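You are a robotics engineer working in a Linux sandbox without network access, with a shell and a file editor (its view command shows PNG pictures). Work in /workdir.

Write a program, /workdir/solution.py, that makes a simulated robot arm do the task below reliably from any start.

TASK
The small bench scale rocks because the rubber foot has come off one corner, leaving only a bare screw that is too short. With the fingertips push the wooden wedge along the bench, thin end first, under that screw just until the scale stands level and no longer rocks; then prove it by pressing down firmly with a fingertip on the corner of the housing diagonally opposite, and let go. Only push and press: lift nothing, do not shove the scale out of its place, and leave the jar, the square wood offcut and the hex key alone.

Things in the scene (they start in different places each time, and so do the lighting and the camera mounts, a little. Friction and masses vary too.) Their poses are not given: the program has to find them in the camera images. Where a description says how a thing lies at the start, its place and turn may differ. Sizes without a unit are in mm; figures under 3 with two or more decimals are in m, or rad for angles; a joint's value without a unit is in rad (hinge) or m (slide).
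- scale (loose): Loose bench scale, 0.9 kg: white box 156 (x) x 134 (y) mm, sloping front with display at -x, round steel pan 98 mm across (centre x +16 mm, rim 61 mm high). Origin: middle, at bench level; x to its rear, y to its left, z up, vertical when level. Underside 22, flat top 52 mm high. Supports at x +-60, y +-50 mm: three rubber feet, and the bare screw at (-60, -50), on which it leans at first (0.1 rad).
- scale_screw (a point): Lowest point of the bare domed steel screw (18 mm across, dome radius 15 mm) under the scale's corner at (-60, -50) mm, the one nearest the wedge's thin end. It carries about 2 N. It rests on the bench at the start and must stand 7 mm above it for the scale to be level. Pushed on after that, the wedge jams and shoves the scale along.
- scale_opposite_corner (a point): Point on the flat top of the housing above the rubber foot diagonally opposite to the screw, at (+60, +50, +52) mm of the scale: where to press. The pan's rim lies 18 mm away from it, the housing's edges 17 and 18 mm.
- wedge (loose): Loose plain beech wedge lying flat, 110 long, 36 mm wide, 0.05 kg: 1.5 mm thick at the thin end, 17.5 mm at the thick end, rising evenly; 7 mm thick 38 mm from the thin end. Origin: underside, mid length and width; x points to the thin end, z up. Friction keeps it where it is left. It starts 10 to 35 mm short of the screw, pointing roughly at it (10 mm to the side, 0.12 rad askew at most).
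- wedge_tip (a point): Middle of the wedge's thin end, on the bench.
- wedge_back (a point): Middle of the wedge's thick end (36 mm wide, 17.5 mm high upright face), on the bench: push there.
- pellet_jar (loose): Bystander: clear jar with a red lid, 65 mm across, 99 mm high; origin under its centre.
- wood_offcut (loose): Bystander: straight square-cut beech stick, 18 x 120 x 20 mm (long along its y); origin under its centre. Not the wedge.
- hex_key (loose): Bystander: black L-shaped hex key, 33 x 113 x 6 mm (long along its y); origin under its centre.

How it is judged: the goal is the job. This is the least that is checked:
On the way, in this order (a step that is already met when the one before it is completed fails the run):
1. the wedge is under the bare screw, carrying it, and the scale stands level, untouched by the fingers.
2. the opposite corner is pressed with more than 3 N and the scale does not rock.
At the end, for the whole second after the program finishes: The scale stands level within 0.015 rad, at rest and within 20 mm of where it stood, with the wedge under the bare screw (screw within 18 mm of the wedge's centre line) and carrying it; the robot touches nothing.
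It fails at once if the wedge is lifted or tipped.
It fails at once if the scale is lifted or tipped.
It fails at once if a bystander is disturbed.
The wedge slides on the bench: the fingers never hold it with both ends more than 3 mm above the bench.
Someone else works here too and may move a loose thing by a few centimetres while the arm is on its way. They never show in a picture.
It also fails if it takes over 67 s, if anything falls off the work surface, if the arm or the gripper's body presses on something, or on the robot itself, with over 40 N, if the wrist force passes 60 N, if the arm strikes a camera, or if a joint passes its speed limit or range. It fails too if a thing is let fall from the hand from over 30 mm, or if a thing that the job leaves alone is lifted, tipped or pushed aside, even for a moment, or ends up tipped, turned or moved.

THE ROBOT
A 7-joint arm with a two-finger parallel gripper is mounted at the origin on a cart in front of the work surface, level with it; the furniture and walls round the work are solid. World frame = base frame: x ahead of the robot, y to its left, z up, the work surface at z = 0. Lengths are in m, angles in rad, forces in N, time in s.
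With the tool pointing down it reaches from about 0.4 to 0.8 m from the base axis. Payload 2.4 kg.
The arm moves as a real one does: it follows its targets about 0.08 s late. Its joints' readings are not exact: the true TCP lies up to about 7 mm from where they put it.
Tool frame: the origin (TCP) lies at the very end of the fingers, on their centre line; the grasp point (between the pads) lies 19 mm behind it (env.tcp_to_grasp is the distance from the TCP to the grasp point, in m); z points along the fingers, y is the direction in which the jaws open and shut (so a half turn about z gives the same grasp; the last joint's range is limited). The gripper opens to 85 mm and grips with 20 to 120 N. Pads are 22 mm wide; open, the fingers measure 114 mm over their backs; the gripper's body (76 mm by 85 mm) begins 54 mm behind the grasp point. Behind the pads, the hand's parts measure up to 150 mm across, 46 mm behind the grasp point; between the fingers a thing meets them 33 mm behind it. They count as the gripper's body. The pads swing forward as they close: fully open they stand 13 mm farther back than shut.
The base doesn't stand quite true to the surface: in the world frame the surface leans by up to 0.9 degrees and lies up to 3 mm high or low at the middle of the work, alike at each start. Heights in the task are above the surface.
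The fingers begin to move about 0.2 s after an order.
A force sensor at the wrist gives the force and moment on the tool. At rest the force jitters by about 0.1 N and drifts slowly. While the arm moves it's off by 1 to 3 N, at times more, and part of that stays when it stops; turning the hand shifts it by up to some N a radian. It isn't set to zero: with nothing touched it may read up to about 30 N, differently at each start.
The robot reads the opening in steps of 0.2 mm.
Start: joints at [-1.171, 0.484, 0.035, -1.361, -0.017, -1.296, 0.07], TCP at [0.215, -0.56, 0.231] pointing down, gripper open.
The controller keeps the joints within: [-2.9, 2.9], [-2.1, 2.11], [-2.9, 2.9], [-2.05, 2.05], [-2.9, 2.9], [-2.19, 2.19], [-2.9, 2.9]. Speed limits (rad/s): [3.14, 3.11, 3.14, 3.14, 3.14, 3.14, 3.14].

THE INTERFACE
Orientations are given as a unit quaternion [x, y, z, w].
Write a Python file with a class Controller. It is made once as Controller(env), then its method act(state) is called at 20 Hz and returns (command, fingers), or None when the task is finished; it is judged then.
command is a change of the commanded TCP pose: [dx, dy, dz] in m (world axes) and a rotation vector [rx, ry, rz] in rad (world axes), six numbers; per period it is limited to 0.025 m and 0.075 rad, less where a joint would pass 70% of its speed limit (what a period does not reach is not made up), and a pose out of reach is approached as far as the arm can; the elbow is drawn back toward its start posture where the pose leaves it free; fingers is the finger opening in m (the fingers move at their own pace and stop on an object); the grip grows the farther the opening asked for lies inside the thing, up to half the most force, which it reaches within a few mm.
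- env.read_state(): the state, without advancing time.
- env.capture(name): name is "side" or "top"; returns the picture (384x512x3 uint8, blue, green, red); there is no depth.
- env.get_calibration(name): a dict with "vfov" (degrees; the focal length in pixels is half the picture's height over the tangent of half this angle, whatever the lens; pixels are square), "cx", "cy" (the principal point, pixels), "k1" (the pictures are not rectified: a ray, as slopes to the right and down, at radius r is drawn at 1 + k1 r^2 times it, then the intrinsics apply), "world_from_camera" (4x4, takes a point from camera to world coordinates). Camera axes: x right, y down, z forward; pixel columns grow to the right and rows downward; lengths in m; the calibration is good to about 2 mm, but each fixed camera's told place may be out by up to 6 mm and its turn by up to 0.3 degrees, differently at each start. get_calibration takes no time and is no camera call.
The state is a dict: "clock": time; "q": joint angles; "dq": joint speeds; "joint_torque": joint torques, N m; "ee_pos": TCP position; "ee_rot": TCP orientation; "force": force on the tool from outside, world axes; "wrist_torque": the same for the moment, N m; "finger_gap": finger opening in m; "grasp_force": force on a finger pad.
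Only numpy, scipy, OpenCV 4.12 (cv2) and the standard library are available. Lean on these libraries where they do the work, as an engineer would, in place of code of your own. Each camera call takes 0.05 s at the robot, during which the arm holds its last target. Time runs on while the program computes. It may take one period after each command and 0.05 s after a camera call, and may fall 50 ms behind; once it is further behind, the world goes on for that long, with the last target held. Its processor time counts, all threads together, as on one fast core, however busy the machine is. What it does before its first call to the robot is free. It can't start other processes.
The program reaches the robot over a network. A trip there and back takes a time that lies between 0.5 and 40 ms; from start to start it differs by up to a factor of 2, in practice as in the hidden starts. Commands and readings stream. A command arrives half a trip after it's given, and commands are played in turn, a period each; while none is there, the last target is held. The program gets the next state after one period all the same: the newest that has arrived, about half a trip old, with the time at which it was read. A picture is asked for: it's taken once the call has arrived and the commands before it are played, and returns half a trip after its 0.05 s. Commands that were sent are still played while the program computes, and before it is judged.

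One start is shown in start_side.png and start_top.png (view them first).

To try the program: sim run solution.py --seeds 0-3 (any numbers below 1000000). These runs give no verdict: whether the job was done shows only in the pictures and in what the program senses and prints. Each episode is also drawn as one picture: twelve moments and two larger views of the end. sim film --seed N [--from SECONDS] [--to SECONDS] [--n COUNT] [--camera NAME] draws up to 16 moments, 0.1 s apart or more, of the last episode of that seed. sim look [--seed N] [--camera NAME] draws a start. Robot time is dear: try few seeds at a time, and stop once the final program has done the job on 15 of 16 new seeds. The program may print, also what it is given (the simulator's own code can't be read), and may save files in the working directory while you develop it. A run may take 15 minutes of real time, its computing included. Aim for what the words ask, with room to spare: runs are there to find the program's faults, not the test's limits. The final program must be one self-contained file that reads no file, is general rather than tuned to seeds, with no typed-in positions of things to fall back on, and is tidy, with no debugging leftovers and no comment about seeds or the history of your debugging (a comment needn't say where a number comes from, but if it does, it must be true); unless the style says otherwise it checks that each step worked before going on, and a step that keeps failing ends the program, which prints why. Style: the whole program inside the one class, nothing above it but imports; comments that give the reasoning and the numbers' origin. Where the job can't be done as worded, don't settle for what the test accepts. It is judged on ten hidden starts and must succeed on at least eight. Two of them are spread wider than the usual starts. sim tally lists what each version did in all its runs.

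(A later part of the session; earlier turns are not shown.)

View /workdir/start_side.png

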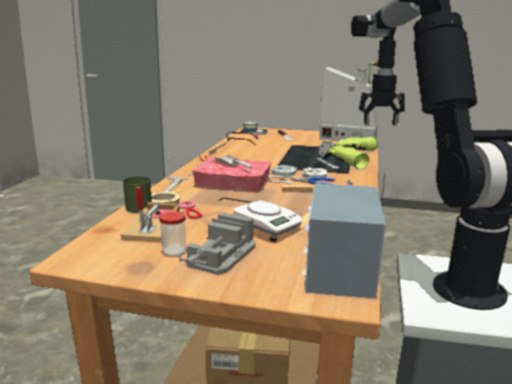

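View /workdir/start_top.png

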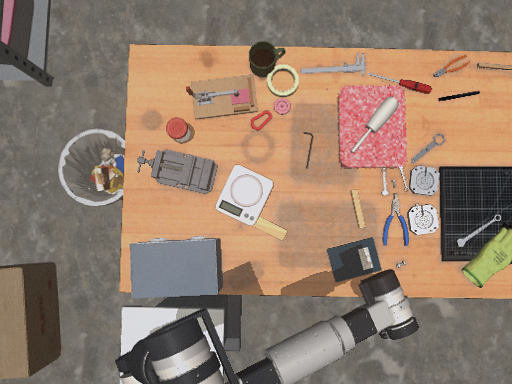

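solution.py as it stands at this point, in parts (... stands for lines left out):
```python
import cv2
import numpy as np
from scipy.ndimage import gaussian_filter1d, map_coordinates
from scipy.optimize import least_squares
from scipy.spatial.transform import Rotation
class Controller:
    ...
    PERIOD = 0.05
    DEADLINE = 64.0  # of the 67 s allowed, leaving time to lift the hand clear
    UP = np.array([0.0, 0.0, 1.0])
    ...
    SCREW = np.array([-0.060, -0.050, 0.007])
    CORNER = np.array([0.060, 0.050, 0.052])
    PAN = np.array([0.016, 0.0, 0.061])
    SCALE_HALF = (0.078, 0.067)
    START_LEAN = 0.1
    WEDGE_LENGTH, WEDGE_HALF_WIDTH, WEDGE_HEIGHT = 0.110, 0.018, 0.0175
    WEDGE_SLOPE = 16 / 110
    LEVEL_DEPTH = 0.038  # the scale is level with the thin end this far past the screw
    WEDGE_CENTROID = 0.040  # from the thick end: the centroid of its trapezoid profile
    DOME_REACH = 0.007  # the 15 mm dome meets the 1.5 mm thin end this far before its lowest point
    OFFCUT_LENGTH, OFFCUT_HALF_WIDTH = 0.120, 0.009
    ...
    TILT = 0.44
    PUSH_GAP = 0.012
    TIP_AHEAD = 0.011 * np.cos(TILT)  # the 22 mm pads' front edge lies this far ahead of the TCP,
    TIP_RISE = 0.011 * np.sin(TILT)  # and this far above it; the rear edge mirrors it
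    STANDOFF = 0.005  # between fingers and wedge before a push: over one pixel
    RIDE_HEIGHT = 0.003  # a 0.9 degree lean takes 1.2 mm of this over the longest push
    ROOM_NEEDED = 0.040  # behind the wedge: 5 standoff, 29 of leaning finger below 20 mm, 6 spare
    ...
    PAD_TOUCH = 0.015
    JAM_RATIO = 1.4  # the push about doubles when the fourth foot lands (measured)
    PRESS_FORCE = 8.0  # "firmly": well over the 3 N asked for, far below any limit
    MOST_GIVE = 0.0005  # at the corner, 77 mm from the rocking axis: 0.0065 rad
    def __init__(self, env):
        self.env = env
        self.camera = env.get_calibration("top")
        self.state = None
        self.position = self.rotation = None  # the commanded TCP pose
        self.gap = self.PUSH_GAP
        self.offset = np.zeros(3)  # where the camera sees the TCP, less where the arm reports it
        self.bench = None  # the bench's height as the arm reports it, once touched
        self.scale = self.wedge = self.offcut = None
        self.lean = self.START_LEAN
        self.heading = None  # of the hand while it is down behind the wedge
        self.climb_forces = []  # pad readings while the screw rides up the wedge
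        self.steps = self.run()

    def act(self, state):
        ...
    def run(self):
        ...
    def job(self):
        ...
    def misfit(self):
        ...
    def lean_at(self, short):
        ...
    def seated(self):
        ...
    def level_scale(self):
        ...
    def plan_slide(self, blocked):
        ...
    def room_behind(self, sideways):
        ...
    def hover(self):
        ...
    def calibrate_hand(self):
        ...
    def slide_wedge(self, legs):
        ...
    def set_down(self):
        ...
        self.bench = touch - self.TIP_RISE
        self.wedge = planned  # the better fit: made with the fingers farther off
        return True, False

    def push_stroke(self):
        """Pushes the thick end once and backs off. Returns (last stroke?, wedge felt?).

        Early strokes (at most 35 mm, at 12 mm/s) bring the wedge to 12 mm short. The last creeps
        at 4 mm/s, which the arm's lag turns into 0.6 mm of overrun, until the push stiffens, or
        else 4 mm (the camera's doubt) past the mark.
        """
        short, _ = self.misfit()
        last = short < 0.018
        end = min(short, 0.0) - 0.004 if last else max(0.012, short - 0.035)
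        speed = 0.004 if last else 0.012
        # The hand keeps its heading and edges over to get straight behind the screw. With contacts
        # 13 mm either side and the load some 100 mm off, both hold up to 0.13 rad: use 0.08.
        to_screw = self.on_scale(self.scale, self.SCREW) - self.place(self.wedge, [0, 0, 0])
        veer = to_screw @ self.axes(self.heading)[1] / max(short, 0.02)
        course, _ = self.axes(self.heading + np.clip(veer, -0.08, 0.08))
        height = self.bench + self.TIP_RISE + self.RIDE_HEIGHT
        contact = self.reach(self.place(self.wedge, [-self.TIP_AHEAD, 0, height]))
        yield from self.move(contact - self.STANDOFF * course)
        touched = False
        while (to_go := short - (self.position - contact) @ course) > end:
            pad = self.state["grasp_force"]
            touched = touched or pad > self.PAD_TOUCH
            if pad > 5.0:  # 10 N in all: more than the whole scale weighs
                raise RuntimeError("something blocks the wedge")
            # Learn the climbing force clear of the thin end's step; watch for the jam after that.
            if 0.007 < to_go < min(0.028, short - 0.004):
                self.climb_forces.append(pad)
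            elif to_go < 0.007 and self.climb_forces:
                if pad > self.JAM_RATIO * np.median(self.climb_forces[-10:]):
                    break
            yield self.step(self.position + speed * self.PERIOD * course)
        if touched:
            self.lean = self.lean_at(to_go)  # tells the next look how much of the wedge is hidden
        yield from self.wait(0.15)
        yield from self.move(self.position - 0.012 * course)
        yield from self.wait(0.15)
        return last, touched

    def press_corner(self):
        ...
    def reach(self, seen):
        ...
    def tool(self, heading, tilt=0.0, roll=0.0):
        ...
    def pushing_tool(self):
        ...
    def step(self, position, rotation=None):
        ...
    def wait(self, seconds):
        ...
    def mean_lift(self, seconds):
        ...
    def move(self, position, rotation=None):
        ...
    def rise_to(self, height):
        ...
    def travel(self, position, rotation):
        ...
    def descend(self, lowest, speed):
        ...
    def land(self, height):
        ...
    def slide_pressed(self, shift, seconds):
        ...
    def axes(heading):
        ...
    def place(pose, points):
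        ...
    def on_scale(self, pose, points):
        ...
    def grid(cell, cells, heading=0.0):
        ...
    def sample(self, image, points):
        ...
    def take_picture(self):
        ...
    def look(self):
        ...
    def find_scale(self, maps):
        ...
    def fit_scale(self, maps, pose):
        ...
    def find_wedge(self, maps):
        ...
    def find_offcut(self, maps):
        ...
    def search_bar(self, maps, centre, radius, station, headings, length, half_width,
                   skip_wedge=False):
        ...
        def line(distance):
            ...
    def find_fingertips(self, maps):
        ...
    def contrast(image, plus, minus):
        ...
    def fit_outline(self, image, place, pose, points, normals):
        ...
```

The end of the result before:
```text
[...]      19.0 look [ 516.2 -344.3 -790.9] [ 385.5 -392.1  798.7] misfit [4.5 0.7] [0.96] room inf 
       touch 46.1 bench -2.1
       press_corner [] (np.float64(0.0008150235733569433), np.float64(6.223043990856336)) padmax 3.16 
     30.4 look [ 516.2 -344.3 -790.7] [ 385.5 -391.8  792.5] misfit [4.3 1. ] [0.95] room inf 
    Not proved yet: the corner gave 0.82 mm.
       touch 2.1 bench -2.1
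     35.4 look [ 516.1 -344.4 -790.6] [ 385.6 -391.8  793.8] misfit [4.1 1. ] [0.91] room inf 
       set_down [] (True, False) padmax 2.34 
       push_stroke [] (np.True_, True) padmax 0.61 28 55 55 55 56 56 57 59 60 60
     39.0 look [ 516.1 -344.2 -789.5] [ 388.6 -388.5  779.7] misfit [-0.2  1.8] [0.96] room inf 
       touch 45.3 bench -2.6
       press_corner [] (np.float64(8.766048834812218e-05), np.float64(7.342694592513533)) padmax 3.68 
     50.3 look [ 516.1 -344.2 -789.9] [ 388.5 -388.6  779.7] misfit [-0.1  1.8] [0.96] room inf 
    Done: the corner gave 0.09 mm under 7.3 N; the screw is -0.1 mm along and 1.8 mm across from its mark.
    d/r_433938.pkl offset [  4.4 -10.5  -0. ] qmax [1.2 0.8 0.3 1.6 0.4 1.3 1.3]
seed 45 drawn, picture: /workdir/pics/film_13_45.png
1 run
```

```bash
cd /workdir; python3 - <<'E'
s=open('solution.py').read()
def rep(a,b,n=1):
    global s
    assert s.count(a)==n,(a,s.count(a))
    s=s.replace(a,b)
rep("        self.climb_forces = []  # pad readings while the screw rides up the wedge\n","")
i=s.index("        touched = False\n");j=s.index("            self.lean = self.lean_at(to_go)")
s=s[:i]+'''        felt = []
        while (to_go := short - (self.position - contact) @ course) > end:
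            pad = self.state["grasp_force"]
            if pad > 5.0:  # 10 N in all: more than the whole scale weighs
                raise RuntimeError("something blocks the wedge")
            # Friction differs from stroke to stroke, so the jam is judged against the last 3 mm of
            # this one, and only within the 7 mm of the mark where it can be.
            if to_go < 0.007 and len(felt) > 8 and pad > self.JAM_RATIO * np.median(felt[-15:]):
                break
            if pad > self.PAD_TOUCH:
                felt.append(pad)
            yield self.step(self.position + speed * self.PERIOD * course)
        if felt:
'''+s[j:]
rep("return last, touched","return last, bool(felt)")
rep("last = short < 0.018","last = short < 0.020")
rep("max(0.012, short - 0.035)","max(0.014, short - 0.035)")
rep("to 12 mm short","to 14 mm short")
open('solution.py','w').write(s)
E
cat solution.py dbg.txt > dbg.py
cat dbg.py > fa.py; cat >> fa.py <<'E'
def job(s):
    s.look(); yield from s.hover(); yield from s.calibrate_hand(); w=s.wedge
    yield from s.slide_wedge([(0,-.036),(.028,0)]); s.wedge=w; print('displaced')
    yield from s.hover(); yield from Base.job(s)
Controller.job=job
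E
sim run fa.py --seeds 3
```

```bash
cd /workdir; sed -n 1,330p solution.py; awk 'length>101' solution.py
```

```text
seed 3: ran (52.79 s, 2.74 s of it while the program computed)
  peaks (forces smoothed over 0.04 s; joint_speed as a share of its limit): {'wrist_N': 12.08, 'joint_speed': 0.3}
  printed:
     0.0 look [ 472.4 -211.2 -547.7] [ 316.  -329.9  938.7] misfit [61.1 -0.3] [0.95, 0.34] room inf 
     2.5 look [ 472.4 -211.1 -548.3] [ 316.1 -329.9  939.8] misfit [61.1 -0.3] [0.95, 0.29] room inf 
       touch 12.2 bench None
       slide_wedge [  0. -36.  28.   0.] None padmax 5.84 
    displaced
     12.7 look [ 472.4 -211.1 -548. ] [ 363.  -329.7  930.3] misfit [32.9 38.4] [0.93, 0.33] room inf 
     12.7 look [ 472.4 -211.1 -548.5] [ 363.  -329.8  933.9] misfit [33.1 38.1] [0.93, 0.33] room inf 
     14.1 look [ 472.4 -211.1 -548.3] [ 363.  -329.7  931.8] misfit [32.9 38.3] [0.93, 0.3] room inf 
       touch 11.6 bench None
       slide_wedge [-16.1   0.    0.   38.3] None padmax 5.52 
     23.6 look [ 472.4 -211.1 -548.4] [ 322.2 -319.6  932.6] misfit [49.1 -0.6] [0.96, 0.31] room inf 
       touch 1.7 bench None
     28.9 look [ 472.4 -211.2 -548.1] [ 322.3 -319.6  933. ] misfit [49.1 -0.6] [0.95, 0.31] room inf 
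       set_down [] (True, False) padmax 5.05 
       push_stroke [] (np.False_, True) padmax 1.10 11 6 83 69 69 68 66 65 64 63 63 62 61 60 60 59 58 58 57 56 55 1
     33.9 look [ 473.  -211.1 -549.6] [ 344.4 -291.2  912.5] misfit [13.7  1.6] [0.96] room inf 
       push_stroke [] (np.True_, True) padmax 1.12 29 68 66 63 63 61 60 59 58 57 57 56 56 55 55 55 55 55 56 56 57 58 59 62 67 98 109
     40.0 look [ 472.7 -211.3 -550.4] [ 353.8 -279.5  916.6] misfit [-1.4  1.6] [0.96] room inf 
       touch 45.6 bench -3.0
       press_corner [] (np.float64(0.00013906788692401306), np.float64(7.964790817670503)) padmax 4.06 
     51.3 look [ 472.7 -211.3 -550.3] [ 353.9 -279.5  920.4] misfit [-1.5  1.5] [0.96] room inf 
    Done: the corner gave 0.14 mm under 8.0 N; the screw is -1.5 mm along and 1.5 mm across from its mark.
    d/r_445970.pkl offset [ -2.7 -10.4  -0. ] qmax [1.2 0.7 0.2 1.9 0.6 1.3 1.1]
seed 3 drawn, picture: /workdir/pics/film_14_3.png
1 run
```

```text
import cv2
import numpy as np
from scipy.ndimage import gaussian_filter1d, map_coordinates
from scipy.optimize import least_squares
from scipy.spatial.transform import Rotation


class Controller:
    """Levels the scale with the wedge, then proves it by pressing the opposite corner.

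    The top camera (about 3 mm a pixel) finds the scale, the wedge and the fingertips; seeing all
    three in one camera cancels its mounting error and the arm's position error. Touch gives the
    rest: the bench's height, the moment the fourth foot lands, and whether the corner gives.

    Units are m, rad, N and s. A pose is (x, y, heading) as the camera sees it; for the wedge it
    is that of the middle of the thick end. Steps are generators that yield one command a period
    and raise RuntimeError when the job cannot go on.
    """

    PERIOD = 0.05
    DEADLINE = 64.0  # of the 67 s allowed, leaving time to lift the hand clear
    UP = np.array([0.0, 0.0, 1.0])

    # Shapes, from the task description.
    SCREW = np.array([-0.060, -0.050, 0.007])
    CORNER = np.array([0.060, 0.050, 0.052])
    PAN = np.array([0.016, 0.0, 0.061])
    SCALE_HALF = (0.078, 0.067)
    START_LEAN = 0.1
    WEDGE_LENGTH, WEDGE_HALF_WIDTH, WEDGE_HEIGHT = 0.110, 0.018, 0.0175
    WEDGE_SLOPE = 16 / 110
    LEVEL_DEPTH = 0.038  # the scale is level with the thin end this far past the screw
    WEDGE_CENTROID = 0.040  # from the thick end: the centroid of its trapezoid profile
    DOME_REACH = 0.007  # the 15 mm dome meets the 1.5 mm thin end this far before its lowest point
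    OFFCUT_LENGTH, OFFCUT_HALF_WIDTH = 0.120, 0.009

    # The hand leans back from the wedge so that the camera sees past it to the fingertips. Held
    # 12 mm apart, these make two contacts on the 36 mm end face, which keeps the wedge straight.
    TILT = 0.44
    PUSH_GAP = 0.012
    TIP_AHEAD = 0.011 * np.cos(TILT)  # the 22 mm pads' front edge lies this far ahead of the TCP,
    TIP_RISE = 0.011 * np.sin(TILT)  # and this far above it; the rear edge mirrors it
    STANDOFF = 0.005  # between fingers and wedge before a push: over one pixel
    RIDE_HEIGHT = 0.003  # a 0.9 degree lean takes 1.2 mm of this over the longest push
    ROOM_NEEDED = 0.040  # behind the wedge: 5 standoff, 29 of leaning finger below 20 mm, 6 spare

    # The pad reading is about half the force on the two fingertips together. Unlike the wrist
    # sensor it reads zero in free air, so it even feels the loose wedge (0.04 N measured).
    PAD_TOUCH = 0.015
    JAM_RATIO = 1.4  # the push about doubles when the fourth foot lands (measured)
    PRESS_FORCE = 8.0  # "firmly": well over the 3 N asked for, far below any limit
    MOST_GIVE = 0.0005  # at the corner, 77 mm from the rocking axis: 0.0065 rad

    def __init__(self, env):
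        self.env = env
        self.camera = env.get_calibration("top")
        self.state = None
        self.position = self.rotation = None  # the commanded TCP pose
        self.gap = self.PUSH_GAP
        self.offset = np.zeros(3)  # where the camera sees the TCP, less where the arm reports it
        self.bench = None  # the bench's height as the arm reports it, once touched
        self.scale = self.wedge = self.offcut = None
        self.lean = self.START_LEAN
        self.heading = None  # of the hand while it is down behind the wedge
        self.steps = self.run()

    def act(self, state):
        self.state = state
        command = next(self.steps, None)
        return None if command is None else (command, self.gap)

    # ---------------------------------------------------------------- the job

    def run(self):
        self.position = np.array(self.state["ee_pos"])
        self.rotation = Rotation.from_quat(self.state["ee_rot"])
        try:
            for command in self.job():
                yield command
                if self.state["clock"] > self.DEADLINE:
                    raise RuntimeError("out of time")
        except RuntimeError as reason:
            print(f"Stopped: {reason}.")
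            # Leaving along the fingers' own axis does not rub the wedge's end upwards.
            yield from self.move(self.position - self.rotation.apply([0, 0, 0.06]))

    def job(self):
        if not self.look():
            raise RuntimeError(f"the {'scale' if self.scale is None else 'wedge'} cannot be found")
        yield from self.hover()
        yield from self.calibrate_hand()
        for _ in range(3):
            yield from self.level_scale()
            give, force = yield from self.press_corner()
            yield from self.hover()
            short, aside = self.misfit()
            if give < self.MOST_GIVE and self.seated():
                print(f"Done: the corner gave {give * 1000:.2f} mm under {force:.1f} N; the screw is"
                      f" {short * 1000:.1f} mm along and {aside * 1000:.1f} mm across from its mark.")
                return
            print(f"Not proved yet: the corner gave {give * 1000:.2f} mm.")
        raise RuntimeError("the scale still rocks after three tries")

    def misfit(self):
        """How far the wedge has still to go, and how far left of its centre line the screw is."""
        ahead, left = self.axes(self.wedge[2])
        to_screw = self.on_scale(self.scale, self.SCREW) - self.place(self.wedge, [0, 0, 0])
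        return to_screw @ ahead - (self.WEDGE_LENGTH - self.LEVEL_DEPTH), to_screw @ left

    def lean_at(self, short):
        """The scale's lean while the wedge has this far to go."""
        return self.START_LEAN * np.clip(short / self.LEVEL_DEPTH, 0, 1)

    def seated(self):
        """Whether the wedge looks in place: 0.015 rad is 7 mm along it, its edge 18 mm across."""
        short, aside = self.misfit()
        return abs(short) < 0.006 and abs(aside) < 0.013

    def level_scale(self):
        """Works the wedge in, stroke by stroke, with a fresh look after every action."""
        down = blocked = False
        shoved = np.zeros(2)
        for _ in range(12):
            legs = self.plan_slide(blocked)
            if legs:
                yield from self.slide_wedge(legs)
                down = blocked = False
            elif not down:
                down, blocked = yield from self.set_down()
            else:
                before = self.scale
                last, touched = yield from self.push_stroke()
                down = touched and self.look()
                if down and last and self.seated():
                    return
                if down:
                    shoved += (self.scale - before)[:2]
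                if np.linalg.norm(shoved) > 0.014:  # stop before the 20 mm allowed are used up
                    raise RuntimeError("the scale slides away instead of riding up the wedge")
            if not down:
                yield from self.hover()
        raise RuntimeError("the wedge would not go into place")

    def plan_slide(self, blocked):
        """The shifts (ahead, left) the wedge needs before it can be pushed from behind, if any."""
        short, aside = self.misfit()
        free_run = short - self.LEVEL_DEPTH - self.DOME_REACH
        under = short < self.LEVEL_DEPTH
        legs = []
        # A push from behind steers by a few mm only, so a worse aim is put right first. Once the
        # screw is on the wedge, only a screw within 5 mm of the edge is worth starting over for.
        if abs(aside) > (0.013 if under else 0.006):
            if free_run < 0.002 and abs(aside) > 0.013:
                legs.append((free_run - 0.004, 0.0))  # back out, to pass in front of the dome
            legs.append((0.0, aside))
        sideways = aside if legs else 0.0
        lacking = 0.012 if blocked else self.ROOM_NEEDED - self.room_behind(sideways)
        if lacking > 0:
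            legs.append((lacking + 0.004 - sum(leg[0] for leg in legs), 0.0))
        return legs

    def room_behind(self, sideways):
        """Distance from the thick end back to the offcut, in the 50 mm lane the fingers need."""
        if self.offcut is None:
            return np.inf
        outline = [(x, side * self.OFFCUT_HALF_WIDTH, 0)
                   for x in np.linspace(0, self.OFFCUT_LENGTH, 41) for side in (-1, 1)]
        ahead, left = self.axes(self.wedge[2])
        points = self.place(self.offcut, outline) - self.place(self.wedge, [0, sideways, 0])
        behind = -points[abs(points @ left) < 0.025] @ ahead
        return behind[behind > 0].min(initial=np.inf)

    def hover(self):
        """Goes above and behind the wedge and looks; from farther off if the arm is in the way.

        The near spot clears the 20 mm offcut, and leaves a wedge moved back by 40 mm in view.
        """
        self.gap = self.PUSH_GAP
        for spot in ([-0.055, 0, 0.045], [-0.150, 0, 0.150]):
            target = self.reach(self.place(self.wedge, spot))
            rotation = self.pushing_tool()
            if np.linalg.norm((target - self.position)[:2]) > 0.15:
                yield from self.travel(target, rotation)
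            yield from self.rise_to(target[2])
            yield from self.move(target, rotation)
            if self.look():
                return
        raise RuntimeError("the scale or the wedge is lost from sight")

    def calibrate_hand(self):
        """Measures where the camera sees the fingertips: over the bench, or else over the wedge."""
        for station in (-0.030, 0.015, 0.040):
            yield from self.move(self.place(self.wedge, [station, 0, 0.042]))
            yield from self.wait(0.25)
            offset = self.find_fingertips(self.take_picture())
            if offset is not None:
                self.offset = offset
                return
        raise RuntimeError("the fingertips cannot be seen")

    def slide_wedge(self, legs):
        """Shifts the wedge on the bench with the fingertips pressed on top of it.

        The pads grip the wood better than the bench does, and pressed at its centroid the wedge
        follows them without turning. This needs no room beside or behind it.
        """
        ahead, left = self.axes(self.wedge[2])
        # The housing begins 55 mm from a seated wedge's thick end; the tips take 20, 12 are spare.
        deepest = self.misfit()[0] - max(0.0, sum(leg[0] for leg in legs))
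        station = min(self.WEDGE_CENTROID, deepest + 0.023)
        on_top = self.WEDGE_HEIGHT - self.WEDGE_SLOPE * station + self.TIP_RISE
        spot = self.place(self.wedge, [station + self.TIP_AHEAD, 0, 0.035])
        yield from self.rise_to(0.040)
        yield from self.move(self.reach(spot), self.pushing_tool())
        if (yield from self.land(on_top)) is None:
            return
        yield from self.slide_pressed(np.zeros(3), 0.4)
        for along, across in legs:
            shift = along * ahead + across * left
            distance = np.linalg.norm(shift)
            # The wedge falls about 1.5 mm behind the command (measured).
            yield from self.slide_pressed(shift * (1 + 0.0015 / distance), distance / 0.015)
        yield from self.slide_pressed(np.zeros(3), 0.2)

    def set_down(self):
        """Lowers the fingertips behind the wedge to just above the bench.

        Returns whether they are there, and whether something stood in their way.
        """
        planned, self.heading = self.wedge, self.wedge[2]
        spot = self.place(planned, [-self.STANDOFF - self.TIP_AHEAD, 0, 0.038])
        yield from self.move(self.reach(spot), self.pushing_tool())
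        touch = yield from self.land(self.TIP_RISE)
        yield from self.rise_to(0.040 if touch is None else touch + self.RIDE_HEIGHT)
        # Someone may have moved the wedge meanwhile; 8 mm is well over the fit's scatter.
        if not self.look() or np.linalg.norm(self.wedge[:2] - planned[:2]) > 0.008:
            return False, False
        if touch is None:
            return False, True
        self.bench = touch - self.TIP_RISE
        self.wedge = planned  # the better fit: made with the fingers farther off
        return True, False

    def push_stroke(self):
        """Pushes the thick end once and backs off. Returns (last stroke?, wedge felt?).

        Early strokes (at most 35 mm, at 12 mm/s) bring the wedge to 14 mm short. The last creeps
        at 4 mm/s, which the arm's lag turns into 0.6 mm of overrun, until the push stiffens, or
        else 4 mm (the camera's doubt) past the mark.
        """
        short, _ = self.misfit()
        last = short < 0.020
        end = min(short, 0.0) - 0.004 if last else max(0.014, short - 0.035)
        speed = 0.004 if last else 0.012
        # The hand keeps its heading and edges over to get straight behind the screw. With contacts
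        # 13 mm either side and the load some 100 mm off, both hold up to 0.13 rad: use 0.08.
        to_screw = self.on_scale(self.scale, self.SCREW) - self.place(self.wedge, [0, 0, 0])
        veer = to_screw @ self.axes(self.heading)[1] / max(short, 0.02)
        course, _ = self.axes(self.heading + np.clip(veer, -0.08, 0.08))
        height = self.bench + self.TIP_RISE + self.RIDE_HEIGHT
        contact = self.reach(self.place(self.wedge, [-self.TIP_AHEAD, 0, height]))
        yield from self.move(contact - self.STANDOFF * course)
        felt = []
        while (to_go := short - (self.position - contact) @ course) > end:
            pad = self.state["grasp_force"]
            if pad > 5.0:  # 10 N in all: more than the whole scale weighs
                raise RuntimeError("something blocks the wedge")
            # Friction differs from stroke to stroke, so the jam is judged against the last 3 mm of
            # this one, and only within the 7 mm of the mark where it can be.
            if to_go < 0.007 and len(felt) > 8 and pad > self.JAM_RATIO * np.median(felt[-15:]):
                break
            if pad > self.PAD_TOUCH:
                felt.append(pad)
            yield self.step(self.position + speed * self.PERIOD * course)
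        if felt:
            self.lean = self.lean_at(to_go)  # tells the next look how much of the wedge is hidden
        yield from self.wait(0.15)
        yield from self.move(self.position - 0.012 * course)
        yield from self.wait(0.15)
        return last, bool(felt)

    def press_corner(self):
        """Presses the opposite corner and lets go. Returns how far it gave, and the force held."""
        self.gap = 0.0
        corner = self.on_scale(self.scale, self.CORNER)
        from_pan = corner - self.on_scale(self.scale, self.PAN)
        bearing = np.arctan2(from_pan[1], from_pan[0])
        outward, _ = self.axes(bearing)
        above = self.reach(corner) + (self.bench + 0.012) * self.UP
        # Shut, the tips measure about 22 by 15 mm: their thin way goes between rim and corner.
        yield from self.travel(above, self.tool(bearing + np.pi / 2))
        for shift in (0.0, 0.005, -0.005):
            yield from self.move(above + shift * outward)
            # At 4 mm/s the first touch is known to 0.2 mm. The rim would be met 9 mm higher.
            touch = yield from self.descend(self.bench + self.CORNER[2] - 0.012, 0.004)
            if touch is not None and touch < self.bench + self.CORNER[2] + 0.0045:
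                break
        else:
            raise RuntimeError("the fingertip did not find the housing's corner")
        yield from self.slide_pressed(np.zeros(3), 1.2)
        pressed = yield from self.mean_lift(0.6)
        give = touch - self.state["ee_pos"][2]
        yield from self.rise_to(touch + 0.004)
        force = pressed - (yield from self.mean_lift(0.3))
        if force < 4.0:  # the 3 N asked for, and 1 N for the sensor's drift
            raise RuntimeError(f"the corner took only {force:.1f} N")
        return give, force

    # ---------------------------------------------------------------- motion

    def reach(self, seen):
        """The arm's coordinates of a point placed by the camera."""
        return seen - self.offset

    def tool(self, heading, tilt=0.0, roll=0.0):
        """The hand leaning back from a heading, jaws across it; the nearer of the two half turns."""
        leaning = Rotation.from_euler("ZXY", [heading, roll, np.pi - tilt])
        options = [leaning, leaning * Rotation.from_euler("z", np.pi)]
        return min(options, key=lambda option: (option * self.rotation.inv()).magnitude())

    def pushing_tool(self):
        """The hand's orientation for work on the wedge.

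        The elbow nears its limit when the wrist, some 0.3 m above the fingertips and 0.14 m behind
        them, comes within 0.43 m of the base's axis (measured). There the hand also leans outwards,
        by 0.12 rad at most so that both fingertips stay on the end face.
        """
        wrist = self.place(self.wedge, [-0.14, 0, 0])
        roll = np.clip((0.44 - np.linalg.norm(wrist)) / 0.3, 0, 0.12)
        outwards = -np.sign(wrist @ self.axes(self.wedge[2])[1])
                      f" {short * 1000:.1f} mm along and {aside * 1000:.1f} mm across from its mark.")
        rows = [(x, side * self.WEDGE_HALF_WIDTH, self.WEDGE_HEIGHT - x * self.WEDGE_SLOPE, 0, side, 0)
```

```bash
cd /workdir; python3 - <<'E'
s=open('solution.py').read()
def rep(a,b):
    global s
    assert s.count(a)==1,a
    s=s.replace(a,b)
rep('''under {force:.1f} N; the screw is"
                      f" {short * 1000:.1f} mm along and {aside * 1000:.1f} mm across from its mark.")''','''under {force:.1f} N;"
                      f" the screw is {short * 1000:.1f} mm along and {aside * 1000:.1f} mm across"
                      " from its mark.")''')
rep('''        rows = [(x, side * self.WEDGE_HALF_WIDTH, self.WEDGE_HEIGHT - x * self.WEDGE_SLOPE, 0, side, 0)
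                for side''','''        rows = [(x, side * self.WEDGE_HALF_WIDTH, self.WEDGE_HEIGHT - x * self.WEDGE_SLOPE,
                 0, side, 0) for side''')
rep('''        The elbow nears its limit when the wrist, some 0.3 m above the fingertips and 0.14 m behind
        them, comes within 0.43 m of the base's axis (measured). There the hand also leans outwards,
        by 0.12 rad at most so that both fingertips stay on the end face.''','''        The elbow is 0.08 rad from its limit (measured) when the wrist, some 0.3 m above the
        fingertips and 0.14 m behind them, is 0.44 m from the base's axis. Any closer, the hand also
        leans outwards, by 0.12 rad at most so that both fingertips stay on the end face.''')
rep("# Shapes, from the task description.","# Shapes, given in the task description or worked out from it.")
open('solution.py','w').write(s)
E
sim run solution.py --seeds 1000-1005
```

```text
seed 1000: ran (34.78 s, 1.69 s of it while the program computed)
  peaks (forces smoothed over 0.04 s; joint_speed as a share of its limit): {'wrist_N': 8.64, 'joint_speed': 0.32}
  printed:
    Done: the corner gave 0.12 mm under 8.0 N; the screw is -0.7 mm along and 1.9 mm across from its mark.
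seed 1001: ran (35.03 s, 1.82 s of it while the program computed)
  peaks (forces smoothed over 0.04 s; joint_speed as a share of its limit): {'wrist_N': 9.19, 'joint_speed': 0.33}
  printed:
    Done: the corner gave 0.20 mm under 8.3 N; the screw is -1.0 mm along and 2.5 mm across from its mark.
seed 1002: ran (34.45 s, 1.44 s of it while the program computed)
  peaks (forces smoothed over 0.04 s; joint_speed as a share of its limit): {'wrist_N': 8.79, 'joint_speed': 0.28}
  printed:
    Done: the corner gave 0.12 mm under 7.4 N; the screw is -0.9 mm along and 2.7 mm across from its mark.
seed 1003: ran (33.25 s, 1.44 s of it while the program computed)
  peaks (forces smoothed over 0.04 s; joint_speed as a share of its limit): {'wrist_N': 8.29, 'joint_speed': 0.36}
  printed:
    Done: the corner gave 0.13 mm under 7.5 N; the screw is -2.8 mm along and 3.9 mm across from its mark.
seed 1004: ran (31.84 s, 1.48 s of it while the program computed)
  peaks (forces smoothed over 0.04 s; joint_speed as a share of its limit): {'wrist_N': 8.04, 'joint_speed': 0.37}
  printed:
    Done: the corner gave 0.14 mm under 7.5 N; the screw is -1.4 mm along and 1.9 mm across from its mark.
seed 1005: ran (37.35 s, 1.68 s of it while the program computed)
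  peaks (forces smoothed over 0.04 s; joint_speed as a share of its limit): {'wrist_N': 12.86, 'joint_speed': 0.28}
  printed:
    Done: the corner gave 0.11 mm under 8.1 N; the screw is -1.9 mm along and 1.5 mm across from its mark.
seed 1000 drawn, picture: /workdir/pics/film_20_1000.png
seed 1001 drawn, picture: /workdir/pics/film_20_1001.png
seed 1002 drawn, picture: /workdir/pics/film_20_1002.png
seed 1003 drawn, picture: /workdir/pics/film_20_1003.png
seed 1004 drawn, picture: /workdir/pics/film_20_1004.png
seed 1005 drawn, picture: /workdir/pics/film_20_1005.png
6 run
```

```bash
cd /workdir; sim run solution.py --seeds 1006-1010 | grep -v drawn; sim tally | tail -2
```

```text
seed 1006: ran (40.33 s, 1.82 s of it while the program computed)
  peaks (forces smoothed over 0.04 s; joint_speed as a share of its limit): {'wrist_N': 14.95, 'joint_speed': 0.28}
  printed:
    Done: the corner gave 0.10 mm under 7.1 N; the screw is -0.9 mm along and 0.5 mm across from its mark.
seed 1007: ran (37.98 s, 1.77 s of it while the program computed)
  peaks (forces smoothed over 0.04 s; joint_speed as a share of its limit): {'wrist_N': 13.6, 'joint_speed': 0.28}
  printed:
    Done: the corner gave 0.11 mm under 8.2 N; the screw is -1.4 mm along and 0.7 mm across from its mark.
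seed 1008: ran (39.65 s, 1.75 s of it while the program computed)
  peaks (forces smoothed over 0.04 s; joint_speed as a share of its limit): {'wrist_N': 13.61, 'joint_speed': 0.33}
  printed:
    Done: the corner gave 0.11 mm under 7.4 N; the screw is -1.5 mm along and 1.4 mm across from its mark.
seed 1009: ran (40.48 s, 1.85 s of it while the program computed)
  peaks (forces smoothed over 0.04 s; joint_speed as a share of its limit): {'wrist_N': 14.45, 'joint_speed': 0.34}
  printed:
    Done: the corner gave 0.11 mm under 7.2 N; the screw is -1.6 mm along and 1.0 mm across from its mark.
seed 1010: ran (37.95 s, 1.57 s of it while the program computed)
  peaks (forces smoothed over 0.04 s; joint_speed as a share of its limit): {'wrist_N': 14.03, 'joint_speed': 0.3}
  printed:
    Done: the corner gave 0.10 mm under 7.4 N; the screw is -1.3 mm along and 3.8 mm across from its mark.
5 run
version 7, fa.py: 1 runs, on seeds 3; peak wrist force 12 N, highest fall 0 mm, largest shift of a thing to be left alone 6 mm
version 8, solution.py as it stands: 11 runs, on seeds 1000-1010; peak wrist force 15 N, highest fall 0 mm, largest shift of a thing to be left alone 6 mm
```

```bash
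cd /workdir; sim run solution.py --seeds 1011-1015 | grep -v drawn | tee last.txt; sim tally
python3 - <<'E'
import re,subprocess,cv2,numpy as np
T=dict(zip(range(1000,1011),[34.78,35.03,34.45,33.25,31.84,37.35,40.33,37.98,39.65,40.48,37.95]))
T.update({int(a):float(b) for a,b in re.findall(r'seed (\d+): \w+ \(([\d.]+) s',open('last.txt').read())})
def film(s,a,b,c):
    o=subprocess.run(f'sim film --seed {s} --from {a} --to {b:.1f} --n 2 --camera {c}',shell=True,capture_output=True,text=True).stdout
    im=cv2.imread(o.split()[-1]);return im[:,:600],im[:,600:]
A=[];B=[]
for s,t in T.items():
    a,b=film(s,0,t-4.7,'top');r=(slice(110,330),slice(180,450))
    x=np.hstack([b[r],cv2.absdiff(a,b)[r].clip(0,63)*4]);cv2.putText(x,str(s),(275,15),0,.5,(0,255,0),1);A.append(x)
    a,b=film(s,0,t-4.7,'side');r=(slice(190,310),slice(240,360))
    B.append(cv2.resize(np.hstack([a[r],b[r]]),None,fx=2.2,fy=2.2,interpolation=cv2.INTER_CUBIC))
for n,I in(('z',A),('z2',B)): cv2.imwrite(n+'.png',np.vstack([np.hstack(I[i:i+4]) for i in range(0,16,4)]))
E
```

View /workdir/z.png

View /workdir/z2.png

```text
seed 1011: ran (40.39 s, 1.72 s of it while the program computed)
  peaks (forces smoothed over 0.04 s; joint_speed as a share of its limit): {'wrist_N': 12.36, 'joint_speed': 0.32}
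  printed:
    Done: the corner gave 0.12 mm under 7.5 N; the screw is -1.7 mm along and 2.0 mm across from its mark.
seed 1012: ran (39.27 s, 1.77 s of it while the program computed)
  peaks (forces smoothed over 0.04 s; joint_speed as a share of its limit): {'wrist_N': 13.81, 'joint_speed': 0.33}
  printed:
    Done: the corner gave 0.15 mm under 8.2 N; the screw is -1.7 mm along and 1.8 mm across from its mark.
seed 1013: ran (34.26 s, 1.73 s of it while the program computed)
  peaks (forces smoothed over 0.04 s; joint_speed as a share of its limit): {'wrist_N': 8.58, 'joint_speed': 0.31}
  printed:
    Done: the corner gave 0.17 mm under 7.7 N; the screw is -1.4 mm along and 1.9 mm across from its mark.
seed 1014: ran (34.98 s, 1.77 s of it while the program computed)
  peaks (forces smoothed over 0.04 s; joint_speed as a share of its limit): {'wrist_N': 8.16, 'joint_speed': 0.32}
  printed:
    Done: the corner gave 0.13 mm under 7.2 N; the screw is -1.0 mm along and 1.5 mm across from its mark.
seed 1015: ran (40.87 s, 1.99 s of it while the program computed)
  peaks (forces smoothed over 0.04 s; joint_speed as a share of its limit): {'wrist_N': 11.62, 'joint_speed': 0.33}
  printed:
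    Done: the corner gave 0.10 mm under 7.8 N; the screw is -1.6 mm along and 1.5 mm across from its mark.
5 run
version 1, probe0.py: 3 runs, on seeds 0-2; peak wrist force 0 N, highest fall 0 mm, largest shift of a thing to be left alone 0 mm
version 2, probe1.py: 1 runs, on seeds 1; peak wrist force 8 N, highest fall 0 mm, largest shift of a thing to be left alone 14 mm
version 3, dbg.py: 3 runs, on seeds 27-28,71; peak wrist force 13 N, highest fall 0 mm, largest shift of a thing to be left alone 6 mm
version 4, dbg.py: 4 runs, on seeds 15,37,39,56; peak wrist force 13 N, highest fall 0 mm, largest shift of a thing to be left alone 6 mm
version 5, fa.py: 1 runs, on seeds 3; peak wrist force 12 N, highest fall 0 mm, largest shift of a thing to be left alone 0 mm
version 6, fb.py: 1 runs, on seeds 45; peak wrist force 8 N, highest fall 0 mm, largest shift of a thing to be left alone 6 mm
version 7, fa.py: 1 runs, on seeds 3; peak wrist force 12 N, highest fall 0 mm, largest shift of a thing to be left alone 6 mm
version 8, solution.py as it stands: 16 runs, on seeds 1000-1015; peak wrist force 15 N, highest fall 0 mm, largest shift of a thing to be left alone 6 mm
```

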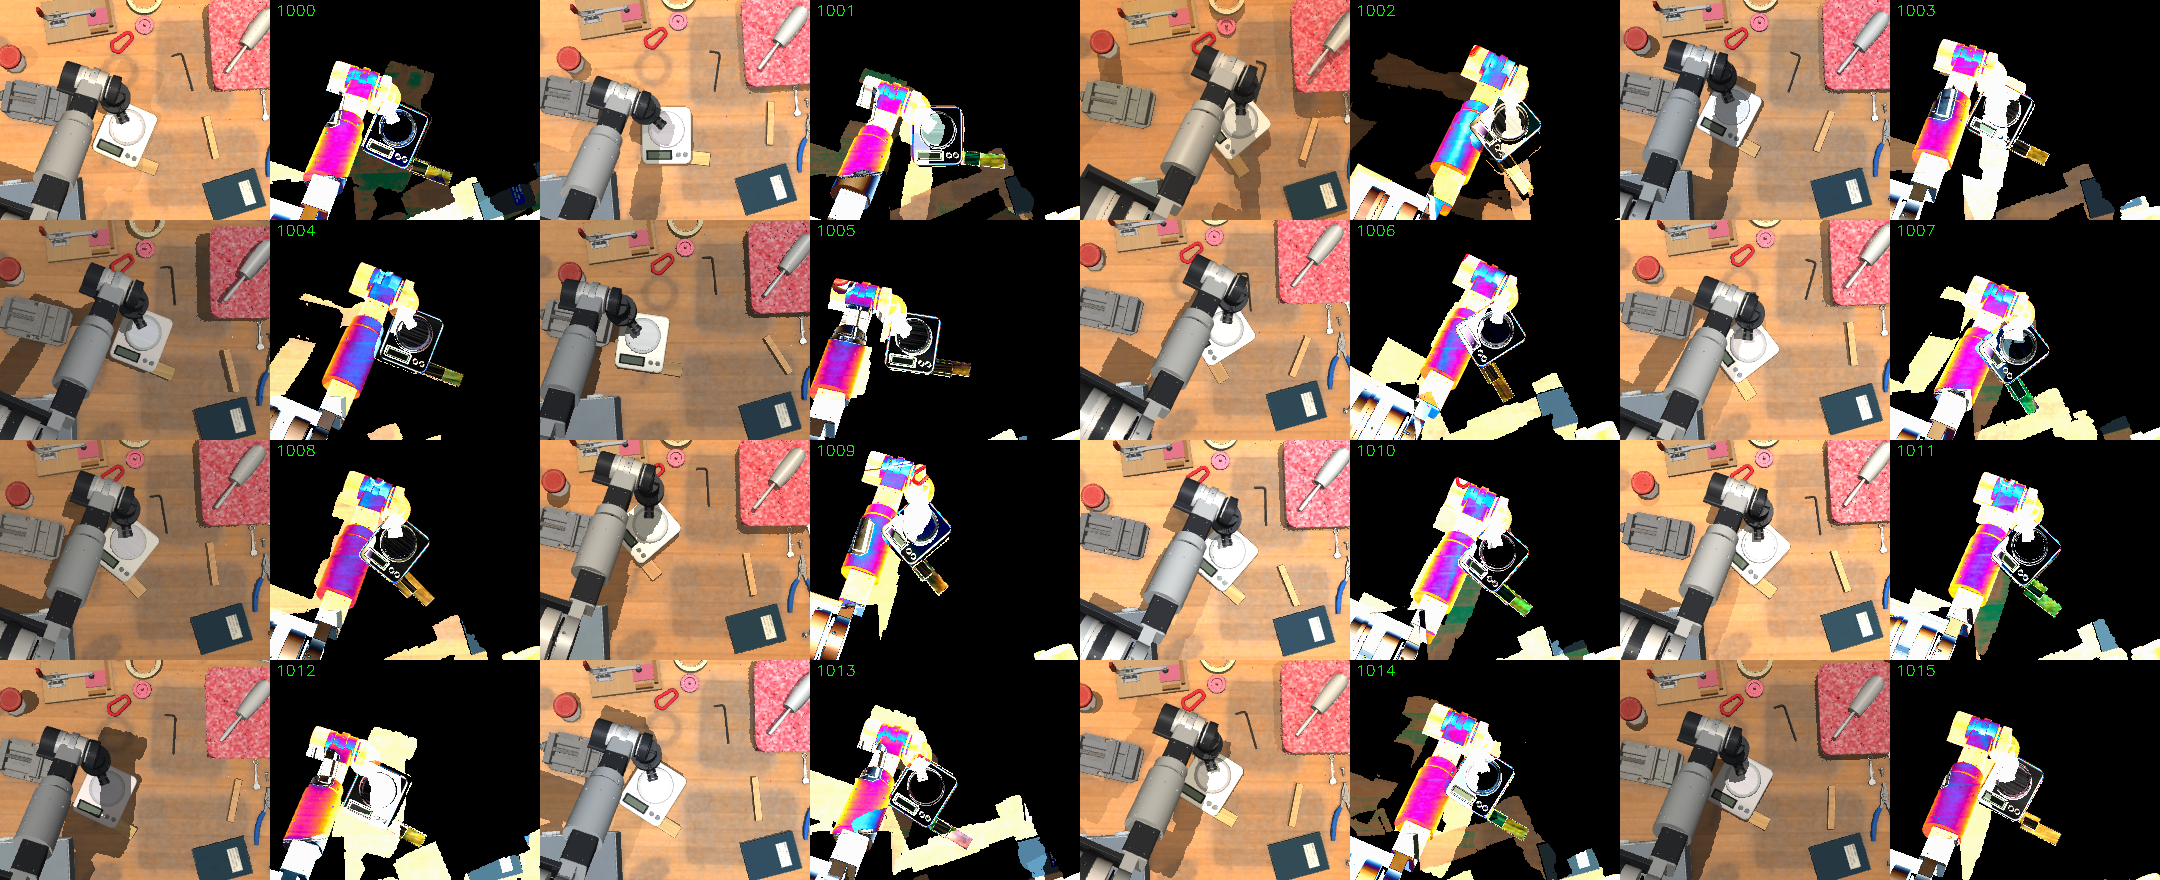

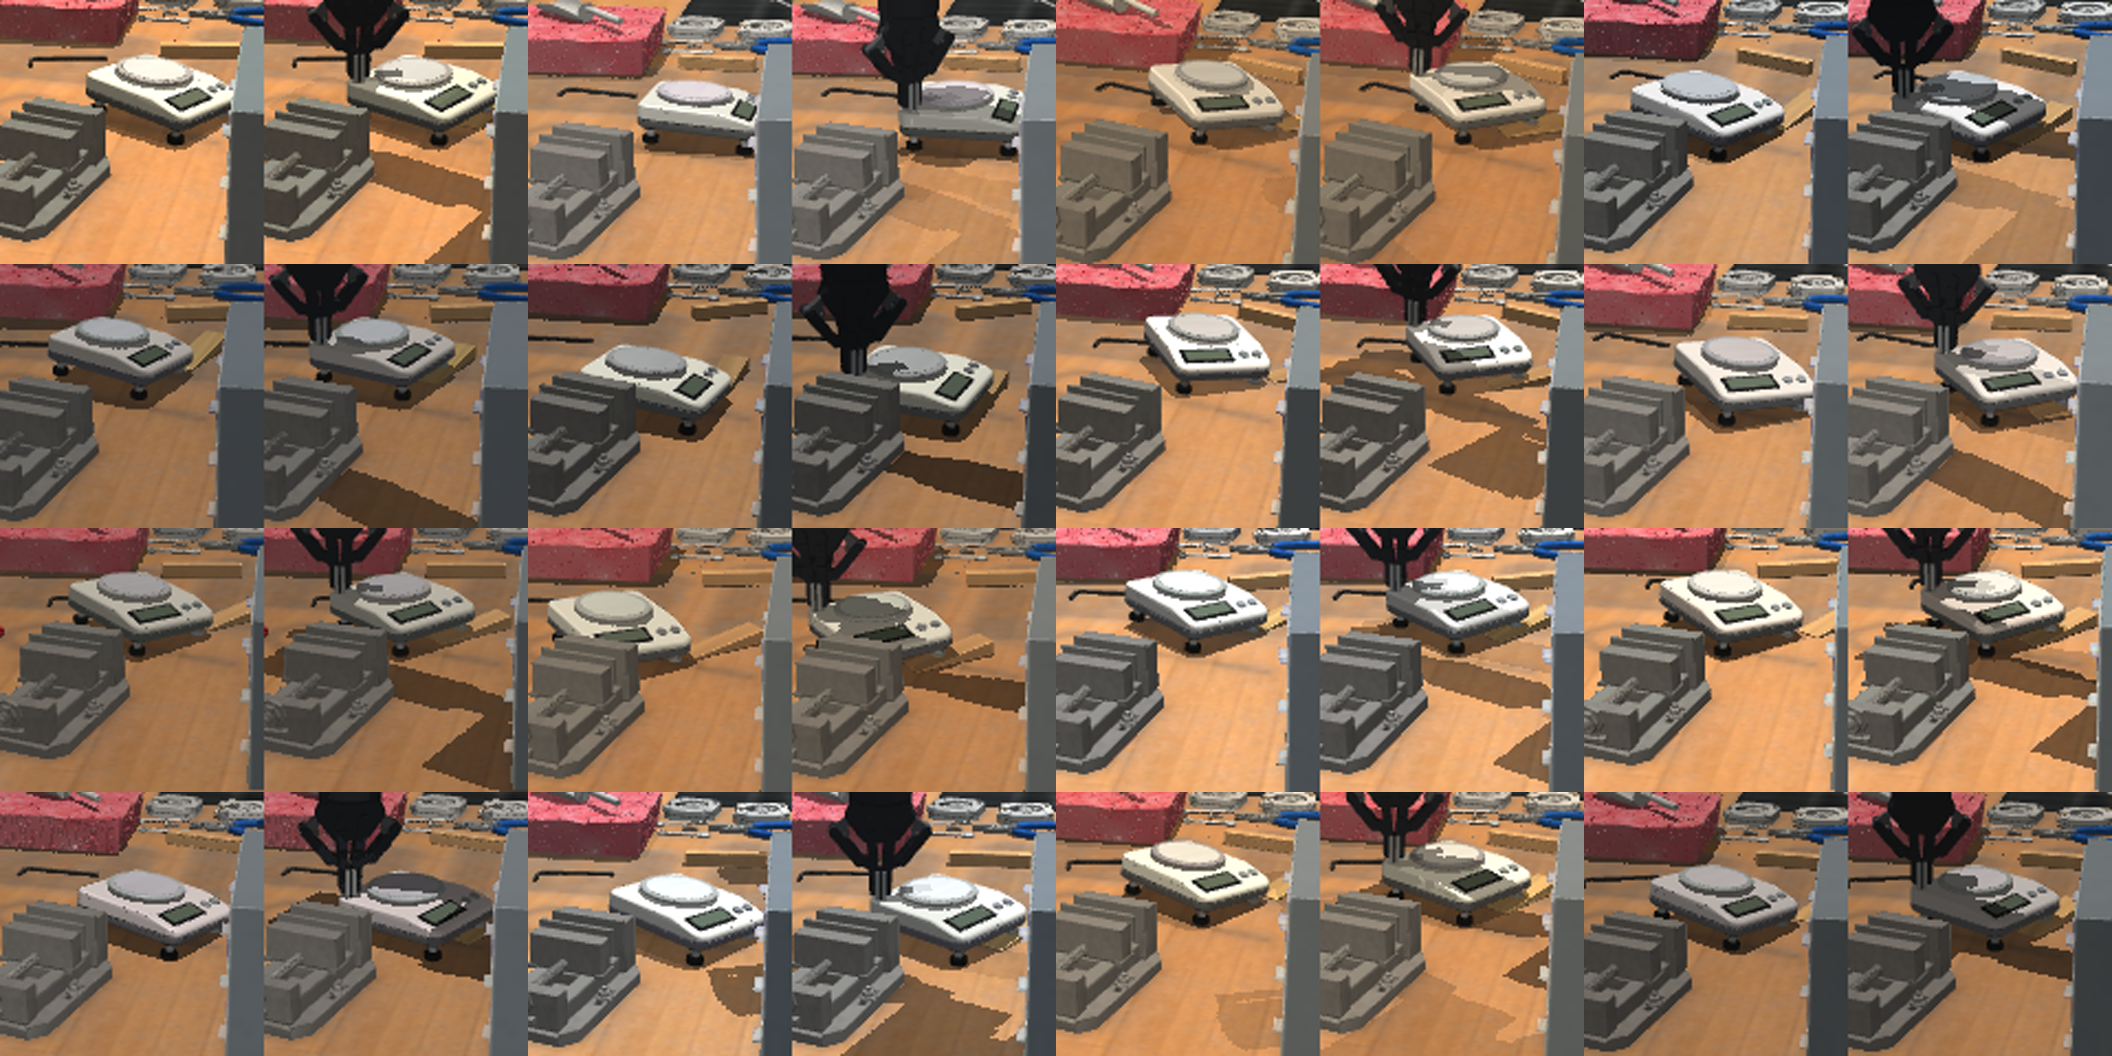

